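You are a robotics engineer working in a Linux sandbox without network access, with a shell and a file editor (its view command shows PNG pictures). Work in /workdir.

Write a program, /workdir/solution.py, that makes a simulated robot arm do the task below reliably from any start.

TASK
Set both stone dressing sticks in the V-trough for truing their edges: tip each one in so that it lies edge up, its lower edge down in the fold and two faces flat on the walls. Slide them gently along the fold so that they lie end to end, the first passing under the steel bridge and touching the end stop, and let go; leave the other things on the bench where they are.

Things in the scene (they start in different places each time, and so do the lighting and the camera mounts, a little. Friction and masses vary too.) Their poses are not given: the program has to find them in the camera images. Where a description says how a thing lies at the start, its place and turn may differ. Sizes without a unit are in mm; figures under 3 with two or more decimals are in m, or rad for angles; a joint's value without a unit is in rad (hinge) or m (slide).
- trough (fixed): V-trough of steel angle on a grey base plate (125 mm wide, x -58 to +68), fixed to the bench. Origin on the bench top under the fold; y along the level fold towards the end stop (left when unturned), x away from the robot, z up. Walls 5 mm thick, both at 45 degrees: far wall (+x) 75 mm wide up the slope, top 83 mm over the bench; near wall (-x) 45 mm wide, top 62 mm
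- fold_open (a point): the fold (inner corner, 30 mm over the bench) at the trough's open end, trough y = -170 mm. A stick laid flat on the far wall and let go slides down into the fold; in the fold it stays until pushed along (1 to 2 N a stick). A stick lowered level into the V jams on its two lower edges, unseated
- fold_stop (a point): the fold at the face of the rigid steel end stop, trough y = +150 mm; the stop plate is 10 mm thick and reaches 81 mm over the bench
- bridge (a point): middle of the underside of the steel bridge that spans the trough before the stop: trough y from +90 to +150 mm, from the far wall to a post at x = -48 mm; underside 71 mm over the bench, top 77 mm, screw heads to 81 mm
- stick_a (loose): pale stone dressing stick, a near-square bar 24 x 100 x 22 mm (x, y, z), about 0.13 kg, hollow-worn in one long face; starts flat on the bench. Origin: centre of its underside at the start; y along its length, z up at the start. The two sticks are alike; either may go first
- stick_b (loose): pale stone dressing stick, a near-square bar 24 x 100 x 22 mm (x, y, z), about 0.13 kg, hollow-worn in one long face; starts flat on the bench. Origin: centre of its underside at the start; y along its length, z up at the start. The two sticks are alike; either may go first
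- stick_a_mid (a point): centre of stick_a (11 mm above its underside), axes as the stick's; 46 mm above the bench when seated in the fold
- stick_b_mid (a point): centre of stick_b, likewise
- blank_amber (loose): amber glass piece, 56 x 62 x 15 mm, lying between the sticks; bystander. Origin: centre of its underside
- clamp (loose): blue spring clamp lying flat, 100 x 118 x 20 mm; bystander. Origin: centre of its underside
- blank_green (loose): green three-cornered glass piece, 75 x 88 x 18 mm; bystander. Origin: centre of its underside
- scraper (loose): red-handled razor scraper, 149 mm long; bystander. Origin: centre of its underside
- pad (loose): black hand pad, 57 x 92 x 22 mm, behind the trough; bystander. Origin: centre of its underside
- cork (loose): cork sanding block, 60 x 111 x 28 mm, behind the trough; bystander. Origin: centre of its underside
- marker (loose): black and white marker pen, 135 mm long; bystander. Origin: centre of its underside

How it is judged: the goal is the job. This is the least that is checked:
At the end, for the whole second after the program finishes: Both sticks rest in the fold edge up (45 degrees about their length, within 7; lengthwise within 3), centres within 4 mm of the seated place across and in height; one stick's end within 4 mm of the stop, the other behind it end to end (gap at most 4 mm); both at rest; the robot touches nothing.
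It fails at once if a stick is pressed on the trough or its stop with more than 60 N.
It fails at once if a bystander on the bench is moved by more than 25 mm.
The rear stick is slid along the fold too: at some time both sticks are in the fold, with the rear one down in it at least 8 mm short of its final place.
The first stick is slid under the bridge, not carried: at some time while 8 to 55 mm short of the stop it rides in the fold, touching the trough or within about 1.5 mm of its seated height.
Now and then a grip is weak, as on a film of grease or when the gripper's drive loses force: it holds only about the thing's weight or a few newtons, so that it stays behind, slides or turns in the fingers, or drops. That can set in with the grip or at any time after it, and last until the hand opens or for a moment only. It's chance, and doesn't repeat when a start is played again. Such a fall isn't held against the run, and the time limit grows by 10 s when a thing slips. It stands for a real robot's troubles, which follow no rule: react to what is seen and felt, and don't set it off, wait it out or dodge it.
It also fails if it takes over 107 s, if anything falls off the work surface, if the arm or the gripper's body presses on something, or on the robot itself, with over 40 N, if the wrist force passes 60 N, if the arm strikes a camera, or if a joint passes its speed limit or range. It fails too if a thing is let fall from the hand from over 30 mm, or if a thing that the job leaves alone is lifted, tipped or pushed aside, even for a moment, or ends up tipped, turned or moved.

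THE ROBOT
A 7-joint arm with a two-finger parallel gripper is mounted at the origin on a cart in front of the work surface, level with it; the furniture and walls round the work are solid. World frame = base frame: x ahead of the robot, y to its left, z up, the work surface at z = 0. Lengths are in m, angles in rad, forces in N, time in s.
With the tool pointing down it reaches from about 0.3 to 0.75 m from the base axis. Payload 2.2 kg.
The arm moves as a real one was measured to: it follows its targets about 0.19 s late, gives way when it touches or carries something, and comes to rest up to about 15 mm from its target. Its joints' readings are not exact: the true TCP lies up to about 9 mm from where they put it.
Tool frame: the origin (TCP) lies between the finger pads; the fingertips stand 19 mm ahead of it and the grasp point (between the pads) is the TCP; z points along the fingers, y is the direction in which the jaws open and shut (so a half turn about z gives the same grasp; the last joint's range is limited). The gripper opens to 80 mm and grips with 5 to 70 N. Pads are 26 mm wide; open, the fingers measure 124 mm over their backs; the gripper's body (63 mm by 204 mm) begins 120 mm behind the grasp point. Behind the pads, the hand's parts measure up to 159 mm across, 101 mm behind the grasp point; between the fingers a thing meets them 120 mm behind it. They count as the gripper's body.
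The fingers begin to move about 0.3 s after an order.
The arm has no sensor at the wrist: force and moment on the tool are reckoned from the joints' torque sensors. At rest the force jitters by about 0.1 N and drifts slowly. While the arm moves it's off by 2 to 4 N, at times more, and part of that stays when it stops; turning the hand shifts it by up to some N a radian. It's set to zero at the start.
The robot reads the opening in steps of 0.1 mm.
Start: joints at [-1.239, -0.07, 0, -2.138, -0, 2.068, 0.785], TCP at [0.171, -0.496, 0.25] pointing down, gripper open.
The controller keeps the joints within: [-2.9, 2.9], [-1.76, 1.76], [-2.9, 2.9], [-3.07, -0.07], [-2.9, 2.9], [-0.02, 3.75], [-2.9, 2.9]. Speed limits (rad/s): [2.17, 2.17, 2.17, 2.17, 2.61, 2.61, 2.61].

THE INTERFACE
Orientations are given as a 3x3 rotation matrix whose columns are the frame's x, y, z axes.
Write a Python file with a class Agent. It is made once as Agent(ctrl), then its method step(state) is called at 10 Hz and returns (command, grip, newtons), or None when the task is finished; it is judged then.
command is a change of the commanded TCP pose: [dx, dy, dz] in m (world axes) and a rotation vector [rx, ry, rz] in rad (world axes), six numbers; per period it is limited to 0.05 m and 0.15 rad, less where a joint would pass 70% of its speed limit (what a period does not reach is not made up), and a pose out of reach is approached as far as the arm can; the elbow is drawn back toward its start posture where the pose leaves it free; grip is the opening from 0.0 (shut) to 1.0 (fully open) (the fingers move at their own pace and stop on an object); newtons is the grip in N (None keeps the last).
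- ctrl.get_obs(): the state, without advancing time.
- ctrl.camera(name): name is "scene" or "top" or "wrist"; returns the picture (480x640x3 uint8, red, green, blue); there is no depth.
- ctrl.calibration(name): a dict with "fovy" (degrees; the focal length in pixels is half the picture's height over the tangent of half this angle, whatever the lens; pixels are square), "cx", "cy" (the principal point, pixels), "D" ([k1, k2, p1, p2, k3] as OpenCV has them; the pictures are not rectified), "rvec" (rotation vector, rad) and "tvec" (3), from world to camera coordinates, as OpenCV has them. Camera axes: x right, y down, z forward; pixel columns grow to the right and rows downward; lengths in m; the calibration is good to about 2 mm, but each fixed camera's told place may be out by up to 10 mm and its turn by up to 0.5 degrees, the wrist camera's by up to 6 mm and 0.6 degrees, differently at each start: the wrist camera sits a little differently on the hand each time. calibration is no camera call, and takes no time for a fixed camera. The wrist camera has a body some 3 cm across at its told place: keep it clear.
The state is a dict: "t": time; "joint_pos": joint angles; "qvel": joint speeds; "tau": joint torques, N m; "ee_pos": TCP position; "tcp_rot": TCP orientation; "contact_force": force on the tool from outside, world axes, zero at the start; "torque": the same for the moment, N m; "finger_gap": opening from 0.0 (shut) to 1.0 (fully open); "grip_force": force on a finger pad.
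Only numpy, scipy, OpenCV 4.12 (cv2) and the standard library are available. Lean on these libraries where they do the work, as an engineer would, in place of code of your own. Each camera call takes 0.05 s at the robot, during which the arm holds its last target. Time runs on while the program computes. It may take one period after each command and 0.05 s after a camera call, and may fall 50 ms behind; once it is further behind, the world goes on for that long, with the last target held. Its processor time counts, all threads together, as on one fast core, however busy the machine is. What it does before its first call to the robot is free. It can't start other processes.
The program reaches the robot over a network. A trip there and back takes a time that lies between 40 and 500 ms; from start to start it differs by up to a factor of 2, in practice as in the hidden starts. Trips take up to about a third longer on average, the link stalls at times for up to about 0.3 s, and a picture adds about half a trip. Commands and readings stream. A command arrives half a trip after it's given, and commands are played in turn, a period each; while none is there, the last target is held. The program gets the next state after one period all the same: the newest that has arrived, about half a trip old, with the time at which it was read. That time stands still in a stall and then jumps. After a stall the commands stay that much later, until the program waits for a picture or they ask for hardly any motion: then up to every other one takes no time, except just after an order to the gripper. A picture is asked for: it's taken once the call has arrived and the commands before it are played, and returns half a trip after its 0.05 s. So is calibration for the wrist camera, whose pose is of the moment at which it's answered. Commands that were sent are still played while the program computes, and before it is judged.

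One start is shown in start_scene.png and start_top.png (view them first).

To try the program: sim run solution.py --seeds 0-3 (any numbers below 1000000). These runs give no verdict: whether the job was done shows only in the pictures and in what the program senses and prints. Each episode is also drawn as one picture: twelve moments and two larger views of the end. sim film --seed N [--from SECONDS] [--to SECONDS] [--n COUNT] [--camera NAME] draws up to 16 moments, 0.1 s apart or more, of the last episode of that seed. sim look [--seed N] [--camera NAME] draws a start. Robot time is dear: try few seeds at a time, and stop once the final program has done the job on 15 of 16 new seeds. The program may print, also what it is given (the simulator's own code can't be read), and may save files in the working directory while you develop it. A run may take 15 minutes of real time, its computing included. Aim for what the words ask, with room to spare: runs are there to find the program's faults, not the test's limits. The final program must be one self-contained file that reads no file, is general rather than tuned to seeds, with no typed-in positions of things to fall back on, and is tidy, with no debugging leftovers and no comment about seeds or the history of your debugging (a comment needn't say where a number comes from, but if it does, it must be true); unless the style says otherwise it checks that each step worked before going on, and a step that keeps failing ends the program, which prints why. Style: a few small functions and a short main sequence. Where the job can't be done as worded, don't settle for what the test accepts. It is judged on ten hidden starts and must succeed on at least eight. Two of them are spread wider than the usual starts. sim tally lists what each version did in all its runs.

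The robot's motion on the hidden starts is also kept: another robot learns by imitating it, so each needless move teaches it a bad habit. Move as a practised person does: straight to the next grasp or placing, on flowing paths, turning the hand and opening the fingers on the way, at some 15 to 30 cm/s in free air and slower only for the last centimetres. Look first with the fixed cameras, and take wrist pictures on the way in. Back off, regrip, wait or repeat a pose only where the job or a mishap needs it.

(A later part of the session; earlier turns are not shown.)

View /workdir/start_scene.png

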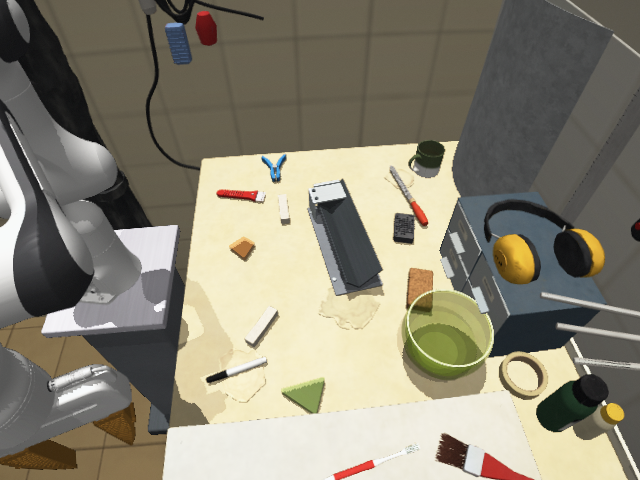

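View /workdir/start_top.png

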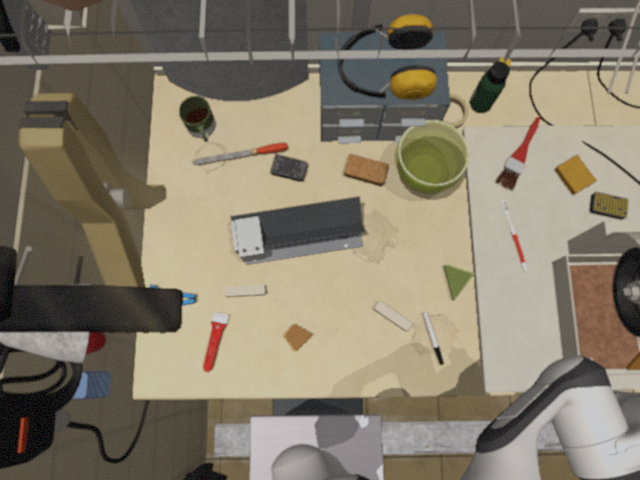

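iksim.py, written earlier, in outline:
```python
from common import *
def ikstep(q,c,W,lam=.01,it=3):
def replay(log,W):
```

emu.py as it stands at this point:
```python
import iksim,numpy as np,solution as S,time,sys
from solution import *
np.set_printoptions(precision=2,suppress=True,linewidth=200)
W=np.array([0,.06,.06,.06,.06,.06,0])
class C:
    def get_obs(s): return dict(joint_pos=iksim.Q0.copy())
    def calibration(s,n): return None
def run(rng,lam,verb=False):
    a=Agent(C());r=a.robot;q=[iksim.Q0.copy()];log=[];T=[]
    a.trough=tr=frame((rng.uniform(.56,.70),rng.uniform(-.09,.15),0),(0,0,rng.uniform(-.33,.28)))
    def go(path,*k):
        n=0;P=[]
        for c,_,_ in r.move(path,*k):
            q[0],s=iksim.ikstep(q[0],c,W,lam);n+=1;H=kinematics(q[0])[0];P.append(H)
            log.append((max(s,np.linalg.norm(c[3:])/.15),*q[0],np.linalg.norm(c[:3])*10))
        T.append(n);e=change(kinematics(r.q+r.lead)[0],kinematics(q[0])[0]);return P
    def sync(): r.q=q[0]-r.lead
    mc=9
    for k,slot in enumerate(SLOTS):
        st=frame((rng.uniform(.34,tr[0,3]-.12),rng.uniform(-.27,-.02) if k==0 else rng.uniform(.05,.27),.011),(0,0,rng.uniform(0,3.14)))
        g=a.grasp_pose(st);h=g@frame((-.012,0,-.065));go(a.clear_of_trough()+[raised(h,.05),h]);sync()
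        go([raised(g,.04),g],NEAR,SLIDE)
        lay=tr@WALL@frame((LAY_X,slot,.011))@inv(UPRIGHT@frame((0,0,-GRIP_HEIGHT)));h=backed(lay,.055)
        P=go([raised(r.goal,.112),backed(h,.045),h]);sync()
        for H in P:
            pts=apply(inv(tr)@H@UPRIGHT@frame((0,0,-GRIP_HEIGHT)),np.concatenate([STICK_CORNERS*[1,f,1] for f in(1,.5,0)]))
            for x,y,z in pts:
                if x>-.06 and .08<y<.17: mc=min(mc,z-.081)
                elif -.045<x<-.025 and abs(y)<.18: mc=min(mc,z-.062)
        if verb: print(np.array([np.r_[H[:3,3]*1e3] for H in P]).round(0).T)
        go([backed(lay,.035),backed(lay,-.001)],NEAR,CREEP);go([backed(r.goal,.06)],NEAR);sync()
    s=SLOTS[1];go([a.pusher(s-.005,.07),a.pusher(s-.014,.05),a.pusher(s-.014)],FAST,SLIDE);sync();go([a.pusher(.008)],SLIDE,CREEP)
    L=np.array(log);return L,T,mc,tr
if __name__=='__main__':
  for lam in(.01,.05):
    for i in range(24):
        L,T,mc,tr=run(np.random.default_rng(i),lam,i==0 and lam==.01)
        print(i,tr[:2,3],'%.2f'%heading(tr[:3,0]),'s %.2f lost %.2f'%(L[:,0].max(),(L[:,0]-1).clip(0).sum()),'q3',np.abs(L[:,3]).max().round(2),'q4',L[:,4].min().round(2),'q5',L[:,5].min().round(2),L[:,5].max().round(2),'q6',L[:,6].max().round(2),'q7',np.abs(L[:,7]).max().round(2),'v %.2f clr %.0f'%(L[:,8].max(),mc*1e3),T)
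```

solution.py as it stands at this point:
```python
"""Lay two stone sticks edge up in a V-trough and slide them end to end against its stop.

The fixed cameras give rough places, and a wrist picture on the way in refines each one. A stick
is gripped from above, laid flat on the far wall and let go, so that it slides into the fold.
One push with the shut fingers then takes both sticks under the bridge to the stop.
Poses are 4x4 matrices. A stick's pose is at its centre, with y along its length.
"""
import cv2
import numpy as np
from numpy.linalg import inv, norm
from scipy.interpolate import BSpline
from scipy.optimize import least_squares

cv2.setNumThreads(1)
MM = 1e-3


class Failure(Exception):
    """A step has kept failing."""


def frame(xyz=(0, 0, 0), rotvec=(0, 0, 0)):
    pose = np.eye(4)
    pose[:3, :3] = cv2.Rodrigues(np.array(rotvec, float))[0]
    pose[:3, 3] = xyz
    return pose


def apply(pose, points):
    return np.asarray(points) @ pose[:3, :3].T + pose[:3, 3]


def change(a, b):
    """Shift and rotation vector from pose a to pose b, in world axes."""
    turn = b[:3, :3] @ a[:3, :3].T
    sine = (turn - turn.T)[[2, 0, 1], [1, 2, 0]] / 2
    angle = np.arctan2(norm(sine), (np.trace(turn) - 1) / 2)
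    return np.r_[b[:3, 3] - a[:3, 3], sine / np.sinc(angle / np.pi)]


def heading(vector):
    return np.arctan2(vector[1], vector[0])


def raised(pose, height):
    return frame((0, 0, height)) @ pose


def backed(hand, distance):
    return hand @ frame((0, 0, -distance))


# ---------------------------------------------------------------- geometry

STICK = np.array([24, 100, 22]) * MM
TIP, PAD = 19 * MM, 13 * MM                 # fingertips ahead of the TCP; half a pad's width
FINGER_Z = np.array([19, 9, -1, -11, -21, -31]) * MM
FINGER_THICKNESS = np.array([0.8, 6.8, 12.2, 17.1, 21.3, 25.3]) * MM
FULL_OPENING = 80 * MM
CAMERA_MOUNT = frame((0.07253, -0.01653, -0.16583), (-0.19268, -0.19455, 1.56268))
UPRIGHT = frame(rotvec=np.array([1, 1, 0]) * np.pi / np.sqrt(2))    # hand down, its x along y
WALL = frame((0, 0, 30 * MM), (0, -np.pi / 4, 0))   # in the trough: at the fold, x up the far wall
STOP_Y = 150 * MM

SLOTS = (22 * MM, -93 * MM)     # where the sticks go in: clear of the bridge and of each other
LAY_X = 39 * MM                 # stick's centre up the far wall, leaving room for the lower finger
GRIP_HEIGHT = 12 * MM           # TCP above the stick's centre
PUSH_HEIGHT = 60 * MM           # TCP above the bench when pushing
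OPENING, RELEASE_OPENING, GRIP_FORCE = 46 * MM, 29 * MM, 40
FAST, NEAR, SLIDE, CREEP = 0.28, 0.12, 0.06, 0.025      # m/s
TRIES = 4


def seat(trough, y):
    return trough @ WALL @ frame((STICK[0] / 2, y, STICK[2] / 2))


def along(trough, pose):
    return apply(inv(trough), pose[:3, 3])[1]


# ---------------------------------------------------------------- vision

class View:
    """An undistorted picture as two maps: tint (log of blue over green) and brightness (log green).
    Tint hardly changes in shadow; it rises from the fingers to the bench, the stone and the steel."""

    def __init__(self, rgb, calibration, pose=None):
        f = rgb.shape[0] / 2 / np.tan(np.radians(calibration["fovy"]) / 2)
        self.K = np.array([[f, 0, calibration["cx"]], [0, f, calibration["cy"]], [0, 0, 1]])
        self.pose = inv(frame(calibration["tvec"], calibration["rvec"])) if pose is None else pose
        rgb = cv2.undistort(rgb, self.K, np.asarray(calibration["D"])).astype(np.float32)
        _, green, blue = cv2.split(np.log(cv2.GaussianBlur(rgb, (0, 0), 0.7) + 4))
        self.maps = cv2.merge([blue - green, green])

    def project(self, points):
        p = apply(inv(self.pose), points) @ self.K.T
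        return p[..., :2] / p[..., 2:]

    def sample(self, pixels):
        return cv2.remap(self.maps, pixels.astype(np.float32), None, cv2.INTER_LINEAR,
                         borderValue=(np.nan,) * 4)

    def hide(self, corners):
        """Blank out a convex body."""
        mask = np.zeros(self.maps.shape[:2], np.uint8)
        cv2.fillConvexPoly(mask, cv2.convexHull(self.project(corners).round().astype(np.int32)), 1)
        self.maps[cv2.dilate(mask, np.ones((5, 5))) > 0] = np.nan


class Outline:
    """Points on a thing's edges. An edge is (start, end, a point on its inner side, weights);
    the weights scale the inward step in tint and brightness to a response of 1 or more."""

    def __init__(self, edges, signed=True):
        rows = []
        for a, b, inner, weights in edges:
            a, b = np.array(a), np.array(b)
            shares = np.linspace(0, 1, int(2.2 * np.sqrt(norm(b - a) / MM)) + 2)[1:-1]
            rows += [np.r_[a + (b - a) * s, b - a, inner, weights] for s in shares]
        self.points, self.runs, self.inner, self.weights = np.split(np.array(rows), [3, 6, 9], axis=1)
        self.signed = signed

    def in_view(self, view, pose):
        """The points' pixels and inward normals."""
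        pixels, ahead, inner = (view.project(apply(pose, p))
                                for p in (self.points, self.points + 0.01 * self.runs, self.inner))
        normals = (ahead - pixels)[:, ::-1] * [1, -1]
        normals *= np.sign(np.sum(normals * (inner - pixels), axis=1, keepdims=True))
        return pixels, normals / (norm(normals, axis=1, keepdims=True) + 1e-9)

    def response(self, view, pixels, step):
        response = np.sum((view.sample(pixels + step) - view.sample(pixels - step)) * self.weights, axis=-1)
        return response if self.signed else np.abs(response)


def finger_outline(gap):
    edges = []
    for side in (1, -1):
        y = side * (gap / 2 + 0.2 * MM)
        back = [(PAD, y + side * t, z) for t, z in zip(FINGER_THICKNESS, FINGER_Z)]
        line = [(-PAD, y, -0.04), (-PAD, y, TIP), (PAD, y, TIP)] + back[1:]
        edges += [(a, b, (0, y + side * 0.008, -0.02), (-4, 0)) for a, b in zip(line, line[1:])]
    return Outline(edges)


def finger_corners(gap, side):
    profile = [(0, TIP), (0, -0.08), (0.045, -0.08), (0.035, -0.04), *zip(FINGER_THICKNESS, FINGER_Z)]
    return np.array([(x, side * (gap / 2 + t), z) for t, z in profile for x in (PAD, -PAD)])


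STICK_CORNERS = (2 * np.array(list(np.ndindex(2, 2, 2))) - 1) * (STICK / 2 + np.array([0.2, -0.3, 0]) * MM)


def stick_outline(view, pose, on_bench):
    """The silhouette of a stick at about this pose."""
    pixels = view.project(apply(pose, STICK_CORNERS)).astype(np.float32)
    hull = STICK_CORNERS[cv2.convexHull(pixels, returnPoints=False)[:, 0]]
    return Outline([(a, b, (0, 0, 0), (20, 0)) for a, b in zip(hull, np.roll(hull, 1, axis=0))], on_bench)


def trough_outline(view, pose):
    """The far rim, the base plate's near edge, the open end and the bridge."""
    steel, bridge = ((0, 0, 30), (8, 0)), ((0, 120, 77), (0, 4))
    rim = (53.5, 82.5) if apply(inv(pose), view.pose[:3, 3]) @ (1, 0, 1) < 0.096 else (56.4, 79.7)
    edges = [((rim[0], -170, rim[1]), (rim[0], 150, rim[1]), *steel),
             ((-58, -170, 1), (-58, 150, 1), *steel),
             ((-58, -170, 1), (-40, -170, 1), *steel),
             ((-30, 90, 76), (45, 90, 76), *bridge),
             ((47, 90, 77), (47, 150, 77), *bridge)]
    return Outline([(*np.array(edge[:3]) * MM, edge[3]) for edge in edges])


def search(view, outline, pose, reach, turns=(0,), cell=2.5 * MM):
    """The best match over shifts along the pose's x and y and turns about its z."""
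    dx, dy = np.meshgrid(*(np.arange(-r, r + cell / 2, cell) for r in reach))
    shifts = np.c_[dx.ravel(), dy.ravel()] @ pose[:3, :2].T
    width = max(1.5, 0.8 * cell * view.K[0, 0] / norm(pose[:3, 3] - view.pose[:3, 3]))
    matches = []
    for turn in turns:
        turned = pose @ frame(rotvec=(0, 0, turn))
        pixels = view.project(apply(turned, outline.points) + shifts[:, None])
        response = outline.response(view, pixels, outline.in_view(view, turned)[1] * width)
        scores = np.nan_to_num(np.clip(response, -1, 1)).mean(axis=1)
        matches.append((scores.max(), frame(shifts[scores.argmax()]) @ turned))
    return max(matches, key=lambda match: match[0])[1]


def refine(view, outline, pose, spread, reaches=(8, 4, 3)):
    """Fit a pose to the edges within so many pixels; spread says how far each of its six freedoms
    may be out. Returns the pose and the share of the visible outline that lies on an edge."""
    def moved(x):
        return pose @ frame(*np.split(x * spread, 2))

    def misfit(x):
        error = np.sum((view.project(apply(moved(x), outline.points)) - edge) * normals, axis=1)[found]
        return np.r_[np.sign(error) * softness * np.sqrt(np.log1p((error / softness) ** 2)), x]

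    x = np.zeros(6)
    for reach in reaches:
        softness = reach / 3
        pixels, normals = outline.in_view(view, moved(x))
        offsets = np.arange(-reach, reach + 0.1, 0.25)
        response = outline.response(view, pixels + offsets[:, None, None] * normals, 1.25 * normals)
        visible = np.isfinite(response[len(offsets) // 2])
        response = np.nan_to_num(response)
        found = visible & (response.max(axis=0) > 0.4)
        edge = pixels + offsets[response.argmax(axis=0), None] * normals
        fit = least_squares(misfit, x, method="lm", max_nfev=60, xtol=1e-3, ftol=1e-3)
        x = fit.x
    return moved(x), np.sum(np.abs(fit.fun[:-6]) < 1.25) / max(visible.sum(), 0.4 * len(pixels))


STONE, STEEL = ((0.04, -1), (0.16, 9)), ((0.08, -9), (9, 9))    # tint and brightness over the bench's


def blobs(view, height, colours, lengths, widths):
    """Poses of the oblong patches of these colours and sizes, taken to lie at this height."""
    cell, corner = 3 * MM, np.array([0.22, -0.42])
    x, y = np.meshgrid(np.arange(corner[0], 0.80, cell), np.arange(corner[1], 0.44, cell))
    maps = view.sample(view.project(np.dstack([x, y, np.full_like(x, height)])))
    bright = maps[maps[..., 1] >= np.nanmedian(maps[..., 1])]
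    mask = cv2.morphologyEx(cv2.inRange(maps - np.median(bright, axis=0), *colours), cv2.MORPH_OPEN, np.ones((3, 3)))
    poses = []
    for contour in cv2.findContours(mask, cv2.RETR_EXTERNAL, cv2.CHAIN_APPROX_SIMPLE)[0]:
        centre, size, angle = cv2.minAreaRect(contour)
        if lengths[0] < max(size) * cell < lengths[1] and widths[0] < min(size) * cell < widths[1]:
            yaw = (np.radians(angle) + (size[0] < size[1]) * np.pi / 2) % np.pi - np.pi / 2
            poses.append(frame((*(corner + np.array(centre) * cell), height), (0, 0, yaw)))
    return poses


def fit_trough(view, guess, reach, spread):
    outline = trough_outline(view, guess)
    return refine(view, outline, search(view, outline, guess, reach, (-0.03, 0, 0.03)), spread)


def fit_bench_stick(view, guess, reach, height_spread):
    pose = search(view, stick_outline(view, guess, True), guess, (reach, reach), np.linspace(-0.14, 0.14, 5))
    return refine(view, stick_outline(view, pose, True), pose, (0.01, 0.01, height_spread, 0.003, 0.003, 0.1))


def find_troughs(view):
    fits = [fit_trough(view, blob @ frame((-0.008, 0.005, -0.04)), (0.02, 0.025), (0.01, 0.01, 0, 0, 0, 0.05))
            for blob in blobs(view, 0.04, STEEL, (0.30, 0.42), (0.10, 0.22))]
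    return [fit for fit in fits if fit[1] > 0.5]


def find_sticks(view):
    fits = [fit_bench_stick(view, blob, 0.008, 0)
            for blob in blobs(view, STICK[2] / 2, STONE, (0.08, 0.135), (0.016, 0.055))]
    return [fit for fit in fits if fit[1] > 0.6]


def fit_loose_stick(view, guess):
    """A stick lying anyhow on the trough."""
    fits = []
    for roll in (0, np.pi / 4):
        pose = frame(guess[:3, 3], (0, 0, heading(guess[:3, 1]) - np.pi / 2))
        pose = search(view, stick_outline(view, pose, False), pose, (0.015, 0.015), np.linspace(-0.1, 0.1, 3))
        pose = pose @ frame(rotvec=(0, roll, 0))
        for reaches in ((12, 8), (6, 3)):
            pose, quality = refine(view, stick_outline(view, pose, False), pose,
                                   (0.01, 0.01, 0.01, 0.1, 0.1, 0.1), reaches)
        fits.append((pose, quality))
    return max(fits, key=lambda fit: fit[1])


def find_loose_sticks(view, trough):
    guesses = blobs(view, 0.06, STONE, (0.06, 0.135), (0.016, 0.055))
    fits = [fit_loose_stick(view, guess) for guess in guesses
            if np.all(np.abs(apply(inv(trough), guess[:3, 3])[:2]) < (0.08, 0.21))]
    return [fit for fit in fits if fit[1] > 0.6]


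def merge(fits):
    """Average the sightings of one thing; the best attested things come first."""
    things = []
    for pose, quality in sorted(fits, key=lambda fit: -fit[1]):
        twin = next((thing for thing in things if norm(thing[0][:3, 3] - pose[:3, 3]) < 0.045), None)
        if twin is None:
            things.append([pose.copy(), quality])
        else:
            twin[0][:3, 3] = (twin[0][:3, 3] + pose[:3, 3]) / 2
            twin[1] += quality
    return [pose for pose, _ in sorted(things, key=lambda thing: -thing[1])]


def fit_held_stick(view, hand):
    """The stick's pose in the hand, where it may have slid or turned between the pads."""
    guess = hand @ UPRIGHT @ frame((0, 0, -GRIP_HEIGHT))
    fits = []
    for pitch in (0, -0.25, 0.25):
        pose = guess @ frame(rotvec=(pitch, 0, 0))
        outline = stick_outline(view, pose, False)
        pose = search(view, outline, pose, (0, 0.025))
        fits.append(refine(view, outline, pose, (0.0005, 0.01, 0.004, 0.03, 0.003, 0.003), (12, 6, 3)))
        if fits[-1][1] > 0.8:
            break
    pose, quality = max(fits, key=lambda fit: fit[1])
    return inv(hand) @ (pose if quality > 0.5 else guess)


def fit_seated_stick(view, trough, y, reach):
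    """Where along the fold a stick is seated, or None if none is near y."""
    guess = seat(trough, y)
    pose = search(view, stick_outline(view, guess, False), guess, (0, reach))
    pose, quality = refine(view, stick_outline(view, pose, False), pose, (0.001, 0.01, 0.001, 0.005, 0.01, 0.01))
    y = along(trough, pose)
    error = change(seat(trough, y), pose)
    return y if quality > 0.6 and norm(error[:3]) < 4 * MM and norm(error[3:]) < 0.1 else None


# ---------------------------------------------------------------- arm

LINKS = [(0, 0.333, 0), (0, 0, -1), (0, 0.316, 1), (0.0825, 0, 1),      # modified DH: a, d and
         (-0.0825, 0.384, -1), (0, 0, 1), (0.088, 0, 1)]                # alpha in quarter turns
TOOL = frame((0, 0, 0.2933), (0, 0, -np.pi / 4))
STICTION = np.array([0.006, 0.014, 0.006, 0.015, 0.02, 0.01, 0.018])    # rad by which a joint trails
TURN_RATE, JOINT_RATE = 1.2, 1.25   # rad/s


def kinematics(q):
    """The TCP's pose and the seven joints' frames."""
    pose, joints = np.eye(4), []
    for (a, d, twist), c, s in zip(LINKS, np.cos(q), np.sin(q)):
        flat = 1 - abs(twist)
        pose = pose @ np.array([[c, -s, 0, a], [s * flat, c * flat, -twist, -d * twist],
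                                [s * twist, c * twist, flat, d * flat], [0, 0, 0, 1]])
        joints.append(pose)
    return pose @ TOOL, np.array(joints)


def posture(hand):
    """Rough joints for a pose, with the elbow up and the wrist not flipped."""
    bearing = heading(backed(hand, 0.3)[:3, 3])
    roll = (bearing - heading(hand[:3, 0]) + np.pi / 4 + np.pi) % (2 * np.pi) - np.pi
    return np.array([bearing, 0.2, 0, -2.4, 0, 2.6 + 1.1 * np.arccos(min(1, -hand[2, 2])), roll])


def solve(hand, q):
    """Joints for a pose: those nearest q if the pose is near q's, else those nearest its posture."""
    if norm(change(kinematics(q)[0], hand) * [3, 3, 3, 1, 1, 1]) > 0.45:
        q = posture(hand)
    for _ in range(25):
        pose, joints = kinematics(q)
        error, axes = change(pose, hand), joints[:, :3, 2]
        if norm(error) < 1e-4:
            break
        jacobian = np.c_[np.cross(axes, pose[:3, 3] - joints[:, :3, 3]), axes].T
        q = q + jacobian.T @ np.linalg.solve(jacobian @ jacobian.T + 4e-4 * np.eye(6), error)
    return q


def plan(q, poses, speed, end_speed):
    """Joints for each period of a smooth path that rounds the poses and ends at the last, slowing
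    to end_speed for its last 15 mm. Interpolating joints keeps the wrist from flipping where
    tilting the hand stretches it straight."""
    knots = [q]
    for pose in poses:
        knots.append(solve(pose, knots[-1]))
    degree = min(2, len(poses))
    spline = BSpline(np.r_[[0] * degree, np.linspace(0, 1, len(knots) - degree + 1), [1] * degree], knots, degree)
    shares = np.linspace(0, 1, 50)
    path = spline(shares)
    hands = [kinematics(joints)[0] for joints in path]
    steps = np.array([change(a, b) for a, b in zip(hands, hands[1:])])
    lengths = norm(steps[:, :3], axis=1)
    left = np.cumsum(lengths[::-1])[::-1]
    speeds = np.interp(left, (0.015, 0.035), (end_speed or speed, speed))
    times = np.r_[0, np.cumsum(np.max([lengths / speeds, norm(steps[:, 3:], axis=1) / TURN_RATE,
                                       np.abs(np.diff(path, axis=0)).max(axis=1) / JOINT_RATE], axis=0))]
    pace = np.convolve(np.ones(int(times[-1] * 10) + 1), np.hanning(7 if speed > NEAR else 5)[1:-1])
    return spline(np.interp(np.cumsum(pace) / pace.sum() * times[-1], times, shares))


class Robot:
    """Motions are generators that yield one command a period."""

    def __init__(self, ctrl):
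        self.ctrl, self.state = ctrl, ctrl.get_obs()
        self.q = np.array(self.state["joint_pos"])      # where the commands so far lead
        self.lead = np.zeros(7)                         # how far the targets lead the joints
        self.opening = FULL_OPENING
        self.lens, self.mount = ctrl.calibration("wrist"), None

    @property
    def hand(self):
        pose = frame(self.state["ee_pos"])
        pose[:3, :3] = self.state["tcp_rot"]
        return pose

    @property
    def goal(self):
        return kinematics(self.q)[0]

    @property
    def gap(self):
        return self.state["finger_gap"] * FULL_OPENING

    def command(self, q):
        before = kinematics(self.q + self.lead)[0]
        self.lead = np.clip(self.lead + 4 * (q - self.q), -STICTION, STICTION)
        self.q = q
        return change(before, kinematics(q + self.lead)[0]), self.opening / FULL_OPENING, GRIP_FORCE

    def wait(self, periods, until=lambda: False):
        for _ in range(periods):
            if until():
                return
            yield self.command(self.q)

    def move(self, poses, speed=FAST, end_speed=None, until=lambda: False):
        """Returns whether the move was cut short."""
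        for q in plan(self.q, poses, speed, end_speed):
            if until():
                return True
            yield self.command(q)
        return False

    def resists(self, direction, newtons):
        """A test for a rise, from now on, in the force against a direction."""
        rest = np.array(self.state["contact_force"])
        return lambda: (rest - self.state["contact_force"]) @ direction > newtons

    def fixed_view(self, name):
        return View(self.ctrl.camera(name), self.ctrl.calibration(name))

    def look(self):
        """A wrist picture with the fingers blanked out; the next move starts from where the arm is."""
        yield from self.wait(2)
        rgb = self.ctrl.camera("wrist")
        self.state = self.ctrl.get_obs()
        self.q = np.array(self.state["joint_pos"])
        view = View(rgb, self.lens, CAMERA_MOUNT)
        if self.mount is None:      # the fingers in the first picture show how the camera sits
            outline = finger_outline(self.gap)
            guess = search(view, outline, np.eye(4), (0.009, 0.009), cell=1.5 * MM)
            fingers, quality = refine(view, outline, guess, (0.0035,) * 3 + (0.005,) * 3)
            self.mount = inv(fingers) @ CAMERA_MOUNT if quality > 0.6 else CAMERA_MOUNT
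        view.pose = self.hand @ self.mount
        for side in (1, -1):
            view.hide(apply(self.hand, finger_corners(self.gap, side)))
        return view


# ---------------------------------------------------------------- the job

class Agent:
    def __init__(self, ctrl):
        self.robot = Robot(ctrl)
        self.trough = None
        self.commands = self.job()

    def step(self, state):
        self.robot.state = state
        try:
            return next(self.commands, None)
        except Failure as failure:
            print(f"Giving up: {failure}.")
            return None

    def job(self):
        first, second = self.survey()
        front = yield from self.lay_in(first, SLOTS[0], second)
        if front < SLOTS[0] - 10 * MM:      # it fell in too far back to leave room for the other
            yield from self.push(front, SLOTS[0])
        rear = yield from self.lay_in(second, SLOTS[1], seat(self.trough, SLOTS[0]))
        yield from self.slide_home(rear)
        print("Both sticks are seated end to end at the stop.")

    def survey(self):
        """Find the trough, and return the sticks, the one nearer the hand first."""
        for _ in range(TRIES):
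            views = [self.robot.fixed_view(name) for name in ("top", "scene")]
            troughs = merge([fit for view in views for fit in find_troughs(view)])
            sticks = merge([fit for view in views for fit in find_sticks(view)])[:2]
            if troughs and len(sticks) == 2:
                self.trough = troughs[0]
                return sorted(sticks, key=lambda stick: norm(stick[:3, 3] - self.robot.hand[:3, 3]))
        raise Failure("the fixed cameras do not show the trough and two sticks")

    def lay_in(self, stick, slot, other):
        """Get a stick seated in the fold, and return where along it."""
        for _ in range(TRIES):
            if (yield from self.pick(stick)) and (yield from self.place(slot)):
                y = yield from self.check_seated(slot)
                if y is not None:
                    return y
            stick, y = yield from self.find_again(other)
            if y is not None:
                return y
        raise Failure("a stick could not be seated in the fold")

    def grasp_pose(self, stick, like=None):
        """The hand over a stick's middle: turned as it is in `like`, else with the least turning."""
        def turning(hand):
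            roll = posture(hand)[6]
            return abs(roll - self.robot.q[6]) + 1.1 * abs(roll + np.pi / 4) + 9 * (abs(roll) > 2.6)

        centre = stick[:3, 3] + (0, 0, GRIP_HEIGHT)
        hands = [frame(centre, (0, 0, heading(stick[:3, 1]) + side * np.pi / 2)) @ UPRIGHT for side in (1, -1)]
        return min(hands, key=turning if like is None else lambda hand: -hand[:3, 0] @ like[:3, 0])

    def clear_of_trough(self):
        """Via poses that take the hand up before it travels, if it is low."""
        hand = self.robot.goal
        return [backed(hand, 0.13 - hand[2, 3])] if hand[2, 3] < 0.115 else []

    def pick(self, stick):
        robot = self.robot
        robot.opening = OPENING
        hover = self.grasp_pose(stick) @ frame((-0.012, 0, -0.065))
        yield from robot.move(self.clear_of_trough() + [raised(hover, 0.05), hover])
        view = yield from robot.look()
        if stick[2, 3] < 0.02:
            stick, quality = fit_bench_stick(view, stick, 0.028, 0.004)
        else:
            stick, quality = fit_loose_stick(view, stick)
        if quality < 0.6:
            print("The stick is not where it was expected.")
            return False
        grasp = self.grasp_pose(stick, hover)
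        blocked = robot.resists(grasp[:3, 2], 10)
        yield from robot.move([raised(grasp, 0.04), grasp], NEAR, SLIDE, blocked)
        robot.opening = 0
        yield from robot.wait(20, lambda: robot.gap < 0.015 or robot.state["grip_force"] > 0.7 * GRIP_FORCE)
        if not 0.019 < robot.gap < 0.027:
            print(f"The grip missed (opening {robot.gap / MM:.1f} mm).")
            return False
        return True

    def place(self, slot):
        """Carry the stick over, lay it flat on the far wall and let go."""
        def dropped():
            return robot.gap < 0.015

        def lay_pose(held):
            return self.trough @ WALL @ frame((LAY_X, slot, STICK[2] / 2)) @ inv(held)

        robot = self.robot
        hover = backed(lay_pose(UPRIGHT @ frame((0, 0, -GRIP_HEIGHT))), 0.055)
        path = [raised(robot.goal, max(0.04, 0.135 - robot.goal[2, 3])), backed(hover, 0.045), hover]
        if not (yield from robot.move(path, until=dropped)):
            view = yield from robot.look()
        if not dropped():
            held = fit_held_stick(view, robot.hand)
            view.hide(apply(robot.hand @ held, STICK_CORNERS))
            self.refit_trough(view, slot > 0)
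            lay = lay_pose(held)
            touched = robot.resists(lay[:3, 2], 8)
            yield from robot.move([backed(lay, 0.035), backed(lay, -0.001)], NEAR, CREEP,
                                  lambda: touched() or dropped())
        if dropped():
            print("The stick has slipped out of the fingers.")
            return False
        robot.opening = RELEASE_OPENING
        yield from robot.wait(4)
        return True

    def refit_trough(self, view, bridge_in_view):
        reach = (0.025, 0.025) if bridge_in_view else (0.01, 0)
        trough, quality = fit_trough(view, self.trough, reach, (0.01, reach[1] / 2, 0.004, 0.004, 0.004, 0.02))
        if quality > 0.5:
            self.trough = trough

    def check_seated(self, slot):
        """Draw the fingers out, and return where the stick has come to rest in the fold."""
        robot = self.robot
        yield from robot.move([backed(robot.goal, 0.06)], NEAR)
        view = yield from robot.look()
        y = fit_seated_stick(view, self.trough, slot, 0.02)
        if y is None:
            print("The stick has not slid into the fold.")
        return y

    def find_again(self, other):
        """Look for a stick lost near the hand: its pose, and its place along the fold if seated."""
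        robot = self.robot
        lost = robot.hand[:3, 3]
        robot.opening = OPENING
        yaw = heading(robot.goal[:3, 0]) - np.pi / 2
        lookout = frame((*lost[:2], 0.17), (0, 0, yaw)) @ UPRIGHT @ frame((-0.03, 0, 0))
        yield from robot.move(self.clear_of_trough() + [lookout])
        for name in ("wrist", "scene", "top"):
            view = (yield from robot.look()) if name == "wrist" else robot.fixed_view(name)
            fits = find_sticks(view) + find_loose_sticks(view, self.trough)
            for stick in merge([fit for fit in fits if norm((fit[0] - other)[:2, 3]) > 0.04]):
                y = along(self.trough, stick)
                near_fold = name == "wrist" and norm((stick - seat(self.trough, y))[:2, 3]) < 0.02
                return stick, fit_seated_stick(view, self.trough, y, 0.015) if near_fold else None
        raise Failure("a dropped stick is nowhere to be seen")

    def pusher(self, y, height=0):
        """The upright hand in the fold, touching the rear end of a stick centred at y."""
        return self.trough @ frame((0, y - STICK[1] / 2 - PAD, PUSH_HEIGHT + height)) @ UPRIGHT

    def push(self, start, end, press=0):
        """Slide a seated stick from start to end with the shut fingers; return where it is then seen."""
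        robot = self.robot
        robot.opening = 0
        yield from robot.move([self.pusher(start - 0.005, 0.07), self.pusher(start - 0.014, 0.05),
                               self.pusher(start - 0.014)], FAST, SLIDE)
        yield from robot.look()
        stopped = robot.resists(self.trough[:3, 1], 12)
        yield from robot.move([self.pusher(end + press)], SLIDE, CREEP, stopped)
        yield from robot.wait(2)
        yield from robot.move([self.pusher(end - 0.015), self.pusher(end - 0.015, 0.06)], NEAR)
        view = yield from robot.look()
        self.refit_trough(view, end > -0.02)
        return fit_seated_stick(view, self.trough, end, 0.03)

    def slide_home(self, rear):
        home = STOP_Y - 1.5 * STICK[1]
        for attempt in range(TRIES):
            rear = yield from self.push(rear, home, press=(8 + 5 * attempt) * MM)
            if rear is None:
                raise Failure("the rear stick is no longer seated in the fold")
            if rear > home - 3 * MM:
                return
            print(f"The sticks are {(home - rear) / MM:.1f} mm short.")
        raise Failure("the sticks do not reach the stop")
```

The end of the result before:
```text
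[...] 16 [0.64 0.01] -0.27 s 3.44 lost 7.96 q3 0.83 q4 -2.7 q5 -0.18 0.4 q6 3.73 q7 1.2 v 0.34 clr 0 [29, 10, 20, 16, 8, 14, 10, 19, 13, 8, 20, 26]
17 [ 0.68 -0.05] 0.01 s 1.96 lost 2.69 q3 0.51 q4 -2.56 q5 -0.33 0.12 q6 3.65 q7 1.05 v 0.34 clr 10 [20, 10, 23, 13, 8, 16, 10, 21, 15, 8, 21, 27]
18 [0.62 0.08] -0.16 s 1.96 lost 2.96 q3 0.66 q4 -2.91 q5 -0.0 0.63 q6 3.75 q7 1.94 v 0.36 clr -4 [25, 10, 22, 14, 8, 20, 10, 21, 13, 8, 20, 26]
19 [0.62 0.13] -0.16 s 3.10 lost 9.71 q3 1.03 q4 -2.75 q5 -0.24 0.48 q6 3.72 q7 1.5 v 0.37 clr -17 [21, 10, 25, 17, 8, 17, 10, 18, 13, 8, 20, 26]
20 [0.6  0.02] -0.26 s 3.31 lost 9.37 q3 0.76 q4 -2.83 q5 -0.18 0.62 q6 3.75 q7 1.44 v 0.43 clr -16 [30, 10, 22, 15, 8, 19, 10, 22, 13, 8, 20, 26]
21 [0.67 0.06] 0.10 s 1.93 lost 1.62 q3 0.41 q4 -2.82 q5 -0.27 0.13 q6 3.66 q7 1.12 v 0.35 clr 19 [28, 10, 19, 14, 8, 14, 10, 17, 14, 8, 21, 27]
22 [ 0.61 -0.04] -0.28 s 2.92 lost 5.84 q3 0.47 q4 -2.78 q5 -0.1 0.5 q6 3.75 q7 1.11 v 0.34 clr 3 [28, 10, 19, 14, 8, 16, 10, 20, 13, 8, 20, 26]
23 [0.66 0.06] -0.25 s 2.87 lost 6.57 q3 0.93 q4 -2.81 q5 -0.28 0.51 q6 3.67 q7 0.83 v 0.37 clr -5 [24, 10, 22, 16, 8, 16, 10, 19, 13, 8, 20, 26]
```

```bash
cd /workdir; cat > e2.py <<'E'
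from emu import *
import iksim
o=iksim.ikstep
def f(q,c,W,lam):
    r=o(q,c,W,lam);print(RR[0].q,r[0],'%.2f'%r[1],np.linalg.svd(iksim.fk(q,.2933)[2])[1][-1].round(3));return r
iksim.ikstep=f
RR=[];oi=Robot.__init__
def ii(s,c): oi(s,c);RR.append(s)
Robot.__init__=ii
run(np.random.default_rng(5),.01)
E
python3 e2.py | sed -n 25,105p
```

```text
[-0.81  0.18  0.23 -2.48 -0.09  2.66  0.65] [-0.76  0.19  0.18 -2.47 -0.09  2.67  0.65] 1.00 0.2
[-0.81  0.2   0.23 -2.48 -0.1   2.67  0.65] [-0.75  0.21  0.17 -2.47 -0.1   2.68  0.66] 1.00 0.201
[-0.81  0.21  0.23 -2.48 -0.11  2.68  0.66] [-0.75  0.22  0.17 -2.47 -0.1   2.69  0.66] 1.00 0.202
[-0.81  0.21  0.23 -2.48 -0.11  2.69  0.66] [-0.74  0.22  0.16 -2.47 -0.1   2.7   0.66] 1.00 0.202
[-0.81  0.21  0.23 -2.48 -0.11  2.68  0.66] [-0.74  0.2   0.16 -2.47 -0.08  2.67  0.65] 1.00 0.203
[-0.82  0.19  0.24 -2.48 -0.09  2.66  0.65] [-0.75  0.17  0.17 -2.46 -0.05  2.65  0.61] 1.00 0.205
[-0.81  0.14  0.24 -2.47 -0.07  2.62  0.62] [-0.74  0.13  0.18 -2.46 -0.03  2.61  0.59] 1.00 0.206
[-0.78  0.1   0.24 -2.47 -0.03  2.59  0.56] [-0.73  0.08  0.19 -2.45 -0.    2.58  0.54] 1.00 0.206
[-0.72  0.07  0.22 -2.46  0.01  2.59  0.49] [-0.71  0.05  0.21 -2.45  0.03  2.58  0.47] 1.00 0.205
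[-0.65  0.05  0.19 -2.46  0.05  2.61  0.41] [-0.69  0.04  0.23 -2.45  0.07  2.62  0.39] 1.00 0.202
[-0.57  0.05  0.16 -2.47  0.09  2.64  0.33] [-0.66  0.03  0.25 -2.45  0.1   2.65  0.32] 1.00 0.194
[-0.48  0.05  0.13 -2.47  0.12  2.68  0.25] [-0.63  0.04  0.27 -2.47  0.13  2.69  0.24] 1.00 0.187
[-0.4   0.05  0.09 -2.47  0.15  2.73  0.17] [-0.6   0.07  0.29 -2.48  0.14  2.74  0.18] 1.00 0.177
[-0.3   0.06  0.05 -2.47  0.18  2.78  0.09] [-0.57  0.08  0.31 -2.49  0.15  2.8   0.11] 1.00 0.166
[-0.21  0.08  0.01 -2.48  0.21  2.84  0.01] [-0.54  0.1   0.33 -2.5   0.14  2.86  0.06] 1.00 0.151
[-0.11  0.09 -0.04 -2.48  0.24  2.9  -0.08] [-0.51  0.11  0.34 -2.5   0.12  2.92  0.01] 1.00 0.133
[-0.    0.11 -0.08 -2.49  0.27  2.97 -0.16] [-0.46  0.13  0.34 -2.51  0.06  2.99 -0.  ] 1.00 0.114
[ 0.1   0.13 -0.13 -2.49  0.3   3.04 -0.25] [-0.39  0.15  0.3  -2.52 -0.05  3.06  0.02] 1.00 0.094
[ 0.2   0.15 -0.18 -2.5   0.33  3.11 -0.33] [-0.26  0.17  0.19 -2.52 -0.22  3.13  0.09] 1.00 0.078
[ 0.3   0.18 -0.22 -2.5   0.35  3.18 -0.41] [-0.11  0.18  0.04 -2.51 -0.35  3.17  0.17] 1.46 0.066
[ 0.39  0.2  -0.26 -2.5   0.38  3.25 -0.49] [ 0.04  0.19 -0.1  -2.51 -0.45  3.2   0.23] 1.97 0.059
[ 0.48  0.23 -0.3  -2.5   0.4   3.31 -0.57] [ 0.19  0.2  -0.25 -2.5  -0.52  3.23  0.28] 2.32 0.056
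[ 0.57  0.26 -0.34 -2.5   0.41  3.38 -0.64] [ 0.34  0.22 -0.39 -2.49 -0.57  3.26  0.32] 2.46 0.054
[ 0.65  0.29 -0.37 -2.49  0.42  3.45 -0.7 ] [ 0.49  0.25 -0.53 -2.48 -0.6   3.29  0.34] 2.43 0.055
[ 0.71  0.33 -0.39 -2.48  0.42  3.51 -0.75] [ 0.65  0.29 -0.67 -2.48 -0.6   3.32  0.34] 2.03 0.059
[ 0.73  0.38 -0.4  -2.45  0.39  3.55 -0.76] [ 0.8   0.35 -0.78 -2.47 -0.58  3.38  0.31] 1.08 0.068
[ 0.72  0.41 -0.39 -2.43  0.37  3.57 -0.75] [ 0.75  0.38 -0.73 -2.45 -0.55  3.4   0.31] 1.00 0.086
[ 0.71  0.41 -0.39 -2.43  0.36  3.57 -0.74] [ 0.74  0.39 -0.71 -2.45 -0.52  3.4   0.28] 1.00 0.093
[ 0.74  0.37 -0.7  -2.46 -0.49  3.4   0.24] [ 0.74  0.39 -0.71 -2.45 -0.5   3.41  0.26] 1.00 0.095
[ 0.73  0.38 -0.68 -2.46 -0.43  3.41  0.18] [ 0.74  0.4  -0.7  -2.44 -0.48  3.42  0.22] 1.00 0.097
[ 0.72  0.39 -0.64 -2.45 -0.35  3.43  0.08] [ 0.75  0.42 -0.7  -2.42 -0.45  3.44  0.19] 1.00 0.1
[ 0.7   0.4  -0.6  -2.44 -0.26  3.45 -0.02] [ 0.76  0.44 -0.7  -2.41 -0.43  3.46  0.15] 1.00 0.105
[ 0.69  0.41 -0.55 -2.42 -0.16  3.47 -0.14] [ 0.78  0.46 -0.7  -2.39 -0.4   3.49  0.11] 1.00 0.111
[ 0.67  0.43 -0.5  -2.41 -0.06  3.49 -0.26] [ 0.81  0.49 -0.71 -2.38 -0.37  3.51  0.06] 1.00 0.117
[ 0.65  0.45 -0.44 -2.39  0.04  3.51 -0.38] [ 0.83  0.52 -0.72 -2.36 -0.33  3.53  0.02] 1.00 0.125
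[ 0.63  0.47 -0.39 -2.37  0.15  3.54 -0.51] [ 0.86  0.56 -0.73 -2.35 -0.29  3.55 -0.03] 1.00 0.132
[ 0.6   0.5  -0.33 -2.34  0.24  3.56 -0.62] [ 0.87  0.6  -0.73 -2.33 -0.26  3.57 -0.07] 1.00 0.14
[ 0.59  0.52 -0.3  -2.33  0.29  3.57 -0.68] [ 0.88  0.62 -0.72 -2.32 -0.23  3.57 -0.09] 1.00 0.148
[ 0.58  0.53 -0.29 -2.32  0.31  3.58 -0.71] [ 0.87  0.63 -0.71 -2.31 -0.2   3.58 -0.12] 1.00 0.153
[ 0.57  0.54 -0.28 -2.31  0.32  3.58 -0.72] [ 0.86  0.63 -0.7  -2.3  -0.18  3.58 -0.14] 1.00 0.155
[ 0.57  0.54 -0.27 -2.3   0.33  3.58 -0.73] [ 0.85  0.64 -0.68 -2.3  -0.16  3.58 -0.16] 1.00 0.157
[ 0.56  0.55 -0.27 -2.29  0.33  3.58 -0.74] [ 0.84  0.64 -0.67 -2.29 -0.15  3.58 -0.18] 1.00 0.159
[ 0.56  0.56 -0.26 -2.28  0.34  3.59 -0.74] [ 0.83  0.65 -0.65 -2.29 -0.13  3.58 -0.2 ] 1.00 0.16
[ 0.55  0.57 -0.26 -2.28  0.34  3.59 -0.74] [ 0.82  0.65 -0.64 -2.28 -0.12  3.58 -0.21] 1.00 0.161
[ 0.55  0.57 -0.26 -2.27  0.33  3.59 -0.74] [ 0.81  0.65 -0.62 -2.27 -0.11  3.58 -0.23] 1.00 0.162
[ 0.55  0.57 -0.26 -2.27  0.33  3.59 -0.74] [ 0.8   0.65 -0.61 -2.27 -0.09  3.58 -0.24] 1.00 0.163
[ 0.55  0.57 -0.26 -2.28  0.34  3.59 -0.75] [ 0.82  0.61 -0.62 -2.31 -0.07  3.58 -0.27] 1.00 0.164
[ 0.57  0.54 -0.27 -2.3   0.35  3.59 -0.75] [ 0.83  0.59 -0.63 -2.33 -0.06  3.57 -0.29] 1.00 0.158
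[ 0.59  0.52 -0.28 -2.32  0.36  3.58 -0.77] [ 0.84  0.56 -0.63 -2.36 -0.04  3.56 -0.32] 1.00 0.154
[ 0.61  0.49 -0.29 -2.35  0.38  3.58 -0.78] [ 0.87  0.53 -0.65 -2.39 -0.01  3.55 -0.34] 1.00 0.148
[ 0.63  0.46 -0.3  -2.38  0.39  3.58 -0.79] [ 0.89  0.5  -0.66 -2.42  0.01  3.55 -0.37] 1.00 0.141
[ 0.65  0.43 -0.32 -2.41  0.41  3.58 -0.8 ] [ 0.92  0.47 -0.68 -2.45  0.03  3.55 -0.4 ] 1.00 0.134
[ 0.66  0.4  -0.33 -2.43  0.42  3.57 -0.81] [ 0.94  0.44 -0.69 -2.47  0.06  3.54 -0.42] 1.00 0.126
[ 0.67  0.4  -0.33 -2.43  0.43  3.57 -0.81] [ 0.94  0.43 -0.68 -2.47  0.07  3.54 -0.44] 1.00 0.119
[ 0.93  0.44 -0.67 -2.46  0.05  3.54 -0.42] [ 0.92  0.43 -0.66 -2.48  0.07  3.53 -0.44] 1.00 0.117
[ 0.9   0.42 -0.65 -2.46  0.05  3.5  -0.44] [ 0.89  0.41 -0.64 -2.48  0.06  3.49 -0.45] 1.00 0.116
[ 0.84  0.38 -0.6  -2.47  0.05  3.43 -0.46] [ 0.84  0.37 -0.61 -2.49  0.02  3.42 -0.46] 1.00 0.111
[ 0.77  0.32 -0.54 -2.49  0.04  3.32 -0.5 ] [ 0.76  0.31 -0.55 -2.5  -0.02  3.31 -0.48] 1.00 0.1
[ 0.68  0.26 -0.47 -2.5   0.04  3.2  -0.54] [ 0.65  0.24 -0.46 -2.51 -0.05  3.19 -0.51] 1.00 0.085
[ 0.59  0.19 -0.4  -2.51  0.03  3.09 -0.59] [ 0.54  0.18 -0.36 -2.53 -0.04  3.08 -0.57] 1.00 0.074
[ 0.51  0.13 -0.33 -2.53  0.03  2.97 -0.63] [ 0.48  0.12 -0.3  -2.54 -0.01  2.96 -0.64] 1.00 0.08
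[ 0.42  0.07 -0.25 -2.54  0.02  2.85 -0.67] [ 0.45  0.05 -0.28 -2.56  0.01  2.84 -0.7 ] 1.00 0.104
[ 0.33  0.01 -0.18 -2.56  0.01  2.74 -0.72] [ 0.43 -0.   -0.28 -2.57 -0.01  2.73 -0.74] 1.00 0.134
[ 0.25 -0.04 -0.11 -2.58  0.01  2.64 -0.76] [ 0.41 -0.06 -0.28 -2.59 -0.03  2.63 -0.76] 1.00 0.161
[ 0.17 -0.08 -0.05 -2.59  0.    2.56 -0.8 ] [ 0.39 -0.09 -0.28 -2.61 -0.05  2.55 -0.79] 1.00 0.179
[ 0.12 -0.09 -0.01 -2.61  0.    2.53 -0.82] [ 0.38 -0.1  -0.27 -2.62 -0.07  2.52 -0.8 ] 1.00 0.188
[ 0.11 -0.07 -0.   -2.62  0.    2.54 -0.83] [ 0.38 -0.06 -0.27 -2.63 -0.05  2.55 -0.82] 1.00 0.191
[ 0.11 -0.07 -0.   -2.62 -0.    2.55 -0.83] [ 0.37 -0.06 -0.26 -2.63 -0.05  2.56 -0.83] 1.00 0.188
[ 0.38 -0.06 -0.26 -2.62 -0.02  2.56 -0.81] [ 0.37 -0.05 -0.25 -2.63 -0.03  2.57 -0.82] 1.00 0.188
[ 0.38 -0.04 -0.26 -2.62 -0.02  2.58 -0.81] [ 0.37 -0.03 -0.24 -2.64  0.01  2.59 -0.82] 1.00 0.189
[ 0.39 -0.01 -0.26 -2.62 -0.    2.61 -0.81] [ 0.37  0.   -0.22 -2.64  0.02  2.62 -0.83] 1.00 0.187
[ 0.39  0.02 -0.25 -2.63  0.01  2.64 -0.82] [ 0.36  0.03 -0.21 -2.64  0.03  2.65 -0.83] 1.00 0.185
[ 0.39  0.05 -0.25 -2.63  0.03  2.67 -0.82] [ 0.36  0.06 -0.2  -2.64  0.04  2.68 -0.84] 1.00 0.182
[ 0.39  0.07 -0.25 -2.63  0.04  2.69 -0.83] [ 0.35  0.08 -0.2  -2.64  0.05  2.7  -0.84] 1.00 0.18
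[ 0.39  0.08 -0.25 -2.63  0.05  2.71 -0.84] [ 0.35  0.1  -0.19 -2.64  0.06  2.72 -0.85] 1.00 0.178
[ 0.39  0.1  -0.24 -2.63  0.06  2.72 -0.84] [ 0.34  0.11 -0.18 -2.64  0.06  2.73 -0.85] 1.00 0.177
[ 0.39  0.11 -0.24 -2.63  0.07  2.74 -0.85] [ 0.33  0.12 -0.17 -2.64  0.07  2.75 -0.85] 1.00 0.176
[ 0.39  0.12 -0.24 -2.63  0.07  2.74 -0.85] [ 0.33  0.13 -0.17 -2.64  0.07  2.75 -0.85] 1.00 0.176
[ 0.4   0.11 -0.24 -2.63  0.07  2.73 -0.85] [ 0.32  0.1  -0.17 -2.64  0.06  2.72 -0.84] 1.00 0.177
[ 0.4   0.09 -0.25 -2.62  0.05  2.71 -0.84] [ 0.32  0.07 -0.17 -2.62  0.02  2.7  -0.81] 1.00 0.181
[ 0.41  0.04 -0.26 -2.62  0.03  2.66 -0.82] [ 0.32  0.02 -0.17 -2.6   0.    2.65 -0.8 ] 1.00 0.188
```

```bash
cd /workdir; python3 - <<'E'
s=open('part1.py').read()
a=s.index('def posture(hand):');b=s.index('def plan(')
s=s[:a]+'''def toward(q, hand, damping):
    """The least change of joints toward a pose, and the direction in which joints move freely."""
    pose, joints = kinematics(q)
    axes = joints[:, :3, 2]
    jacobian = np.c_[np.cross(axes, pose[:3, 3] - joints[:, :3, 3]), axes].T
    softness = np.diag([1e-6] * 3 + [damping ** 2] * 3)
    return (jacobian.T @ np.linalg.solve(jacobian @ jacobian.T + softness, change(pose, hand)),
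            np.linalg.svd(jacobian)[2][-1])


def follow(q, hand):
    """The joints one period on, as the controller would choose them. The turn of the hand is let
    lag where the wrist is nearly straight, which would otherwise spin it past its speed limit."""
    step, free = toward(q, hand, DAMP)
    step += free * (free @ (ELBOW_PULL * (START_POSTURE - q)))
    step += toward(q + step, hand, DAMP)[0]
    return np.clip(q + step / max(1, np.abs(step).max() / 0.135), *JOINT_RANGE)


def posture(hand, q):
    """Rough joints for a pose reached from q, with the wrist not flipped."""
    bearing = heading(backed(hand, 0.3)[:3, 3])
    swivel = SW1 * q[2] + SW2 * (bearing - q[0] - q[2])
    roll = (bearing - heading(hand[:3, 0]) + np.pi / 4 + np.pi) % (2 * np.pi) - np.pi
    return np.array([bearing - swivel, 0.2, swivel, -2.4, 0, 2.6 + 1.1 * np.arccos(min(1, -hand[2, 2])), roll])


def solve(hand, q):
    """Joints for a pose: those nearest q if the pose is near q's, else those nearest its posture."""
    if norm(change(kinematics(q)[0], hand) * [3, 3, 3, 1, 1, 1]) > 0.45:
        q = posture(hand, q)
    for _ in range(8):
        q = q + toward(q, hand, 0.03)[0]
    return q


'''+s[b:]
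s=s.replace("TURN_RATE, JOINT_RATE","""START_POSTURE = np.array([-1.239, -0.07, 0, -2.138, 0, 2.068, 0.785])
ELBOW_PULL = np.array([0, 0.06, 0.06, 0.06, 0.06, 0.06, 0])             # per period
JOINT_RANGE = np.array([[-2.9, -1.76, -2.9, -3.07, -2.9, -0.02, -2.9], [2.9, 1.76, 2.9, -0.07, 2.9, 3.75, 2.9]]) * 0.99
DAMP,SW1,SW2=.15,.6,.3
TURN_RATE, JOINT_RATE""")
s=s.replace("    return spline(np.interp(np.cumsum(pace) / pace.sum() * times[-1], times, shares))","    return [kinematics(joints)[0] for joints in spline(np.interp(np.cumsum(pace) / pace.sum() * times[-1], times, shares))]")
s=s.replace('''    def command(self, q):
''','''    def command(self, hand):
        q = follow(self.q, hand)
        self.goal = hand
''').replace("yield self.command(self.q)","yield self.command(self.goal)").replace("for q in plan(self.q,","for hand in plan(self.q,").replace("yield self.command(q)","yield self.command(hand)")
s=s.replace('''    @property
    def goal(self):
        return kinematics(self.q)[0]

''','').replace('''        self.lead = np.zeros(7) ''','''        self.goal = self.hand
        self.lead = np.zeros(7) ''').replace('''        self.q = np.array(self.state["joint_pos"])
''','''        self.q, self.goal = np.array(self.state["joint_pos"]), self.hand
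''')
open('part1.py','w').write(s)
s=open('part2.py').read().replace("posture(hand)","posture(hand, self.robot.q)");open('part2.py','w').write(s)
s=open('emu.py').read()
s=s.replace("dict(joint_pos=iksim.Q0.copy())","dict(joint_pos=iksim.Q0.copy(),ee_pos=kinematics(iksim.Q0)[0][:3,3],tcp_rot=kinematics(iksim.Q0)[0][:3,:3])")
s=s.replace("    def sync(): r.q=q[0]-r.lead","""    def sync():
        for c,_,_ in r.wait(2): q[0],s=iksim.ikstep(q[0],c,W,lam)
        E.append(change(r.goal,kinematics(q[0]-r.lead)[0]));r.q=q[0]-r.lead;r.goal=kinematics(r.q)[0]""").replace("log=[];T=[]","log=[];T=[];E=[]").replace("return L,T,mc,tr","E=np.array(E);return L,T,mc,tr,np.linalg.norm(E[:,:3],axis=1).max()*1e3,np.degrees(np.linalg.norm(E[:,3:],axis=1).max())")
s=s[:s.index("if __name__")]+'''
def trial(a):
    global W
    S.DAMP,S.SW1,S.SW2,lam,w=a;W=np.array(w);o=[]
    for i in range(16):
        L,T,mc,tr,ep,er=run(np.random.default_rng(i),lam);o.append(((L[:,0]-1).clip(0).sum(),ep,er,-mc*1e3,np.abs(L[:,5]).max(),np.abs(L[:,3]).max()))
    o=np.array(o);return a[:4],w[1],'mean',o.mean(0),'max',o.max(0)
if __name__=='__main__':
    from multiprocessing import Pool
    A=[(d,a,b,.01,w) for d in(.08,.15,.25) for a,b in((0,0),(.6,.3),(1,.45)) for w in([0,.06,.06,.06,.06,.06,0],[0,.13,.05,.3,.058,.06,0])]
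    for r in Pool(4).imap(trial,A): print(*r)
'''
open('emu.py','w').write(s)
E
cat part1.py part2.py > solution.py; export OMP_NUM_THREADS=1; time python3 emu.py
```

```text
(0.08, 0, 0, 0.01) 0.06 mean [0.48 9.46 2.29 4.56 0.63 0.78] max [ 3.8  46.13 12.12 93.61  2.09  1.29]
(0.08, 0, 0, 0.01) 0.13 mean [0.49 9.8  2.35 4.89 0.65 0.78] max [ 3.42 43.23 11.32 94.58  2.09  1.31]
(0.08, 0.6, 0.3, 0.01) 0.06 mean [ 0.42  7.17  1.84 -0.22  0.53  0.76] max [  3.84  46.26  12.47 103.41   1.85   1.4 ]
(0.08, 0.6, 0.3, 0.01) 0.13 mean [ 0.43  7.43  1.84 -0.24  0.56  0.78] max [  3.3   41.86  11.42 107.85   1.85   1.86]
(0.08, 1, 0.45, 0.01) 0.06 mean [ 0.56 10.15  2.51 -5.14  0.6   0.8 ] max [ 5.7  65.99 16.75 85.01  1.86  1.88]
(0.08, 1, 0.45, 0.01) 0.13 mean [ 0.48  7.18  2.16 -5.77  0.61  0.8 ] max [ 4.94 59.78 15.54 84.03  1.87  1.89]
(0.15, 0, 0, 0.01) 0.06 mean [ 0.16  6.75  1.54 -0.82  0.67  0.69] max [ 0.89 22.16  4.55 93.57  2.09  1.3 ]
(0.15, 0, 0, 0.01) 0.13 mean [ 0.19  7.15  1.65 -0.38  0.7   0.68] max [ 0.9  22.18  4.63 94.55  2.09  1.32]
(0.15, 0.6, 0.3, 0.01) 0.06 mean [ 0.14  4.96  1.14 -5.17  0.61  0.69] max [  0.52  22.62   4.26 103.33   1.85   1.37]
(0.15, 0.6, 0.3, 0.01) 0.13 mean [ 0.13  4.92  1.06 -5.35  0.63  0.71] max [  0.51  22.65   4.27 107.75   1.86   1.83]
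(0.15, 1, 0.45, 0.01) 0.06 mean [ 0.18  5.42  1.35 -6.55  0.69  0.71] max [ 0.97 22.95  4.34 85.02  1.86  1.44]
(0.15, 1, 0.45, 0.01) 0.13 mean [ 0.15  4.66  1.14 -6.77  0.69  0.72] max [ 0.64 22.99  4.33 84.02  1.87  1.91]
(0.25, 0, 0, 0.01) 0.06 mean [ 0.06  4.63  1.08 -1.79  0.72  0.62] max [ 0.37 21.59  4.15 93.5   2.09  1.3 ]
(0.25, 0, 0, 0.01) 0.13 mean [ 0.07  4.69  1.12 -1.38  0.73  0.61] max [ 0.39 21.62  4.16 94.47  2.08  1.32]
(0.25, 0.6, 0.3, 0.01) 0.06 mean [ 0.05  3.94  0.85 -5.54  0.69  0.63] max [  0.22  21.88   4.21 103.11   1.86   1.27]
(0.25, 0.6, 0.3, 0.01) 0.13 mean [ 0.05  3.88  0.87 -5.54  0.7   0.61] max [  0.2   21.92   4.21 107.51   1.86   1.17]
(0.25, 1, 0.45, 0.01) 0.06 mean [ 0.03  3.73  0.78 -9.64  0.71  0.61] max [ 0.11 22.03  4.23 85.08  1.86  1.1 ]
(0.25, 1, 0.45, 0.01) 0.13 mean [ 0.02  3.43  0.74 -9.76  0.72  0.6 ] max [ 0.07 22.03  4.23 84.2   1.87  1.08]

real	0m25.677s
user	1m28.912s
sys	0m0.159s
```

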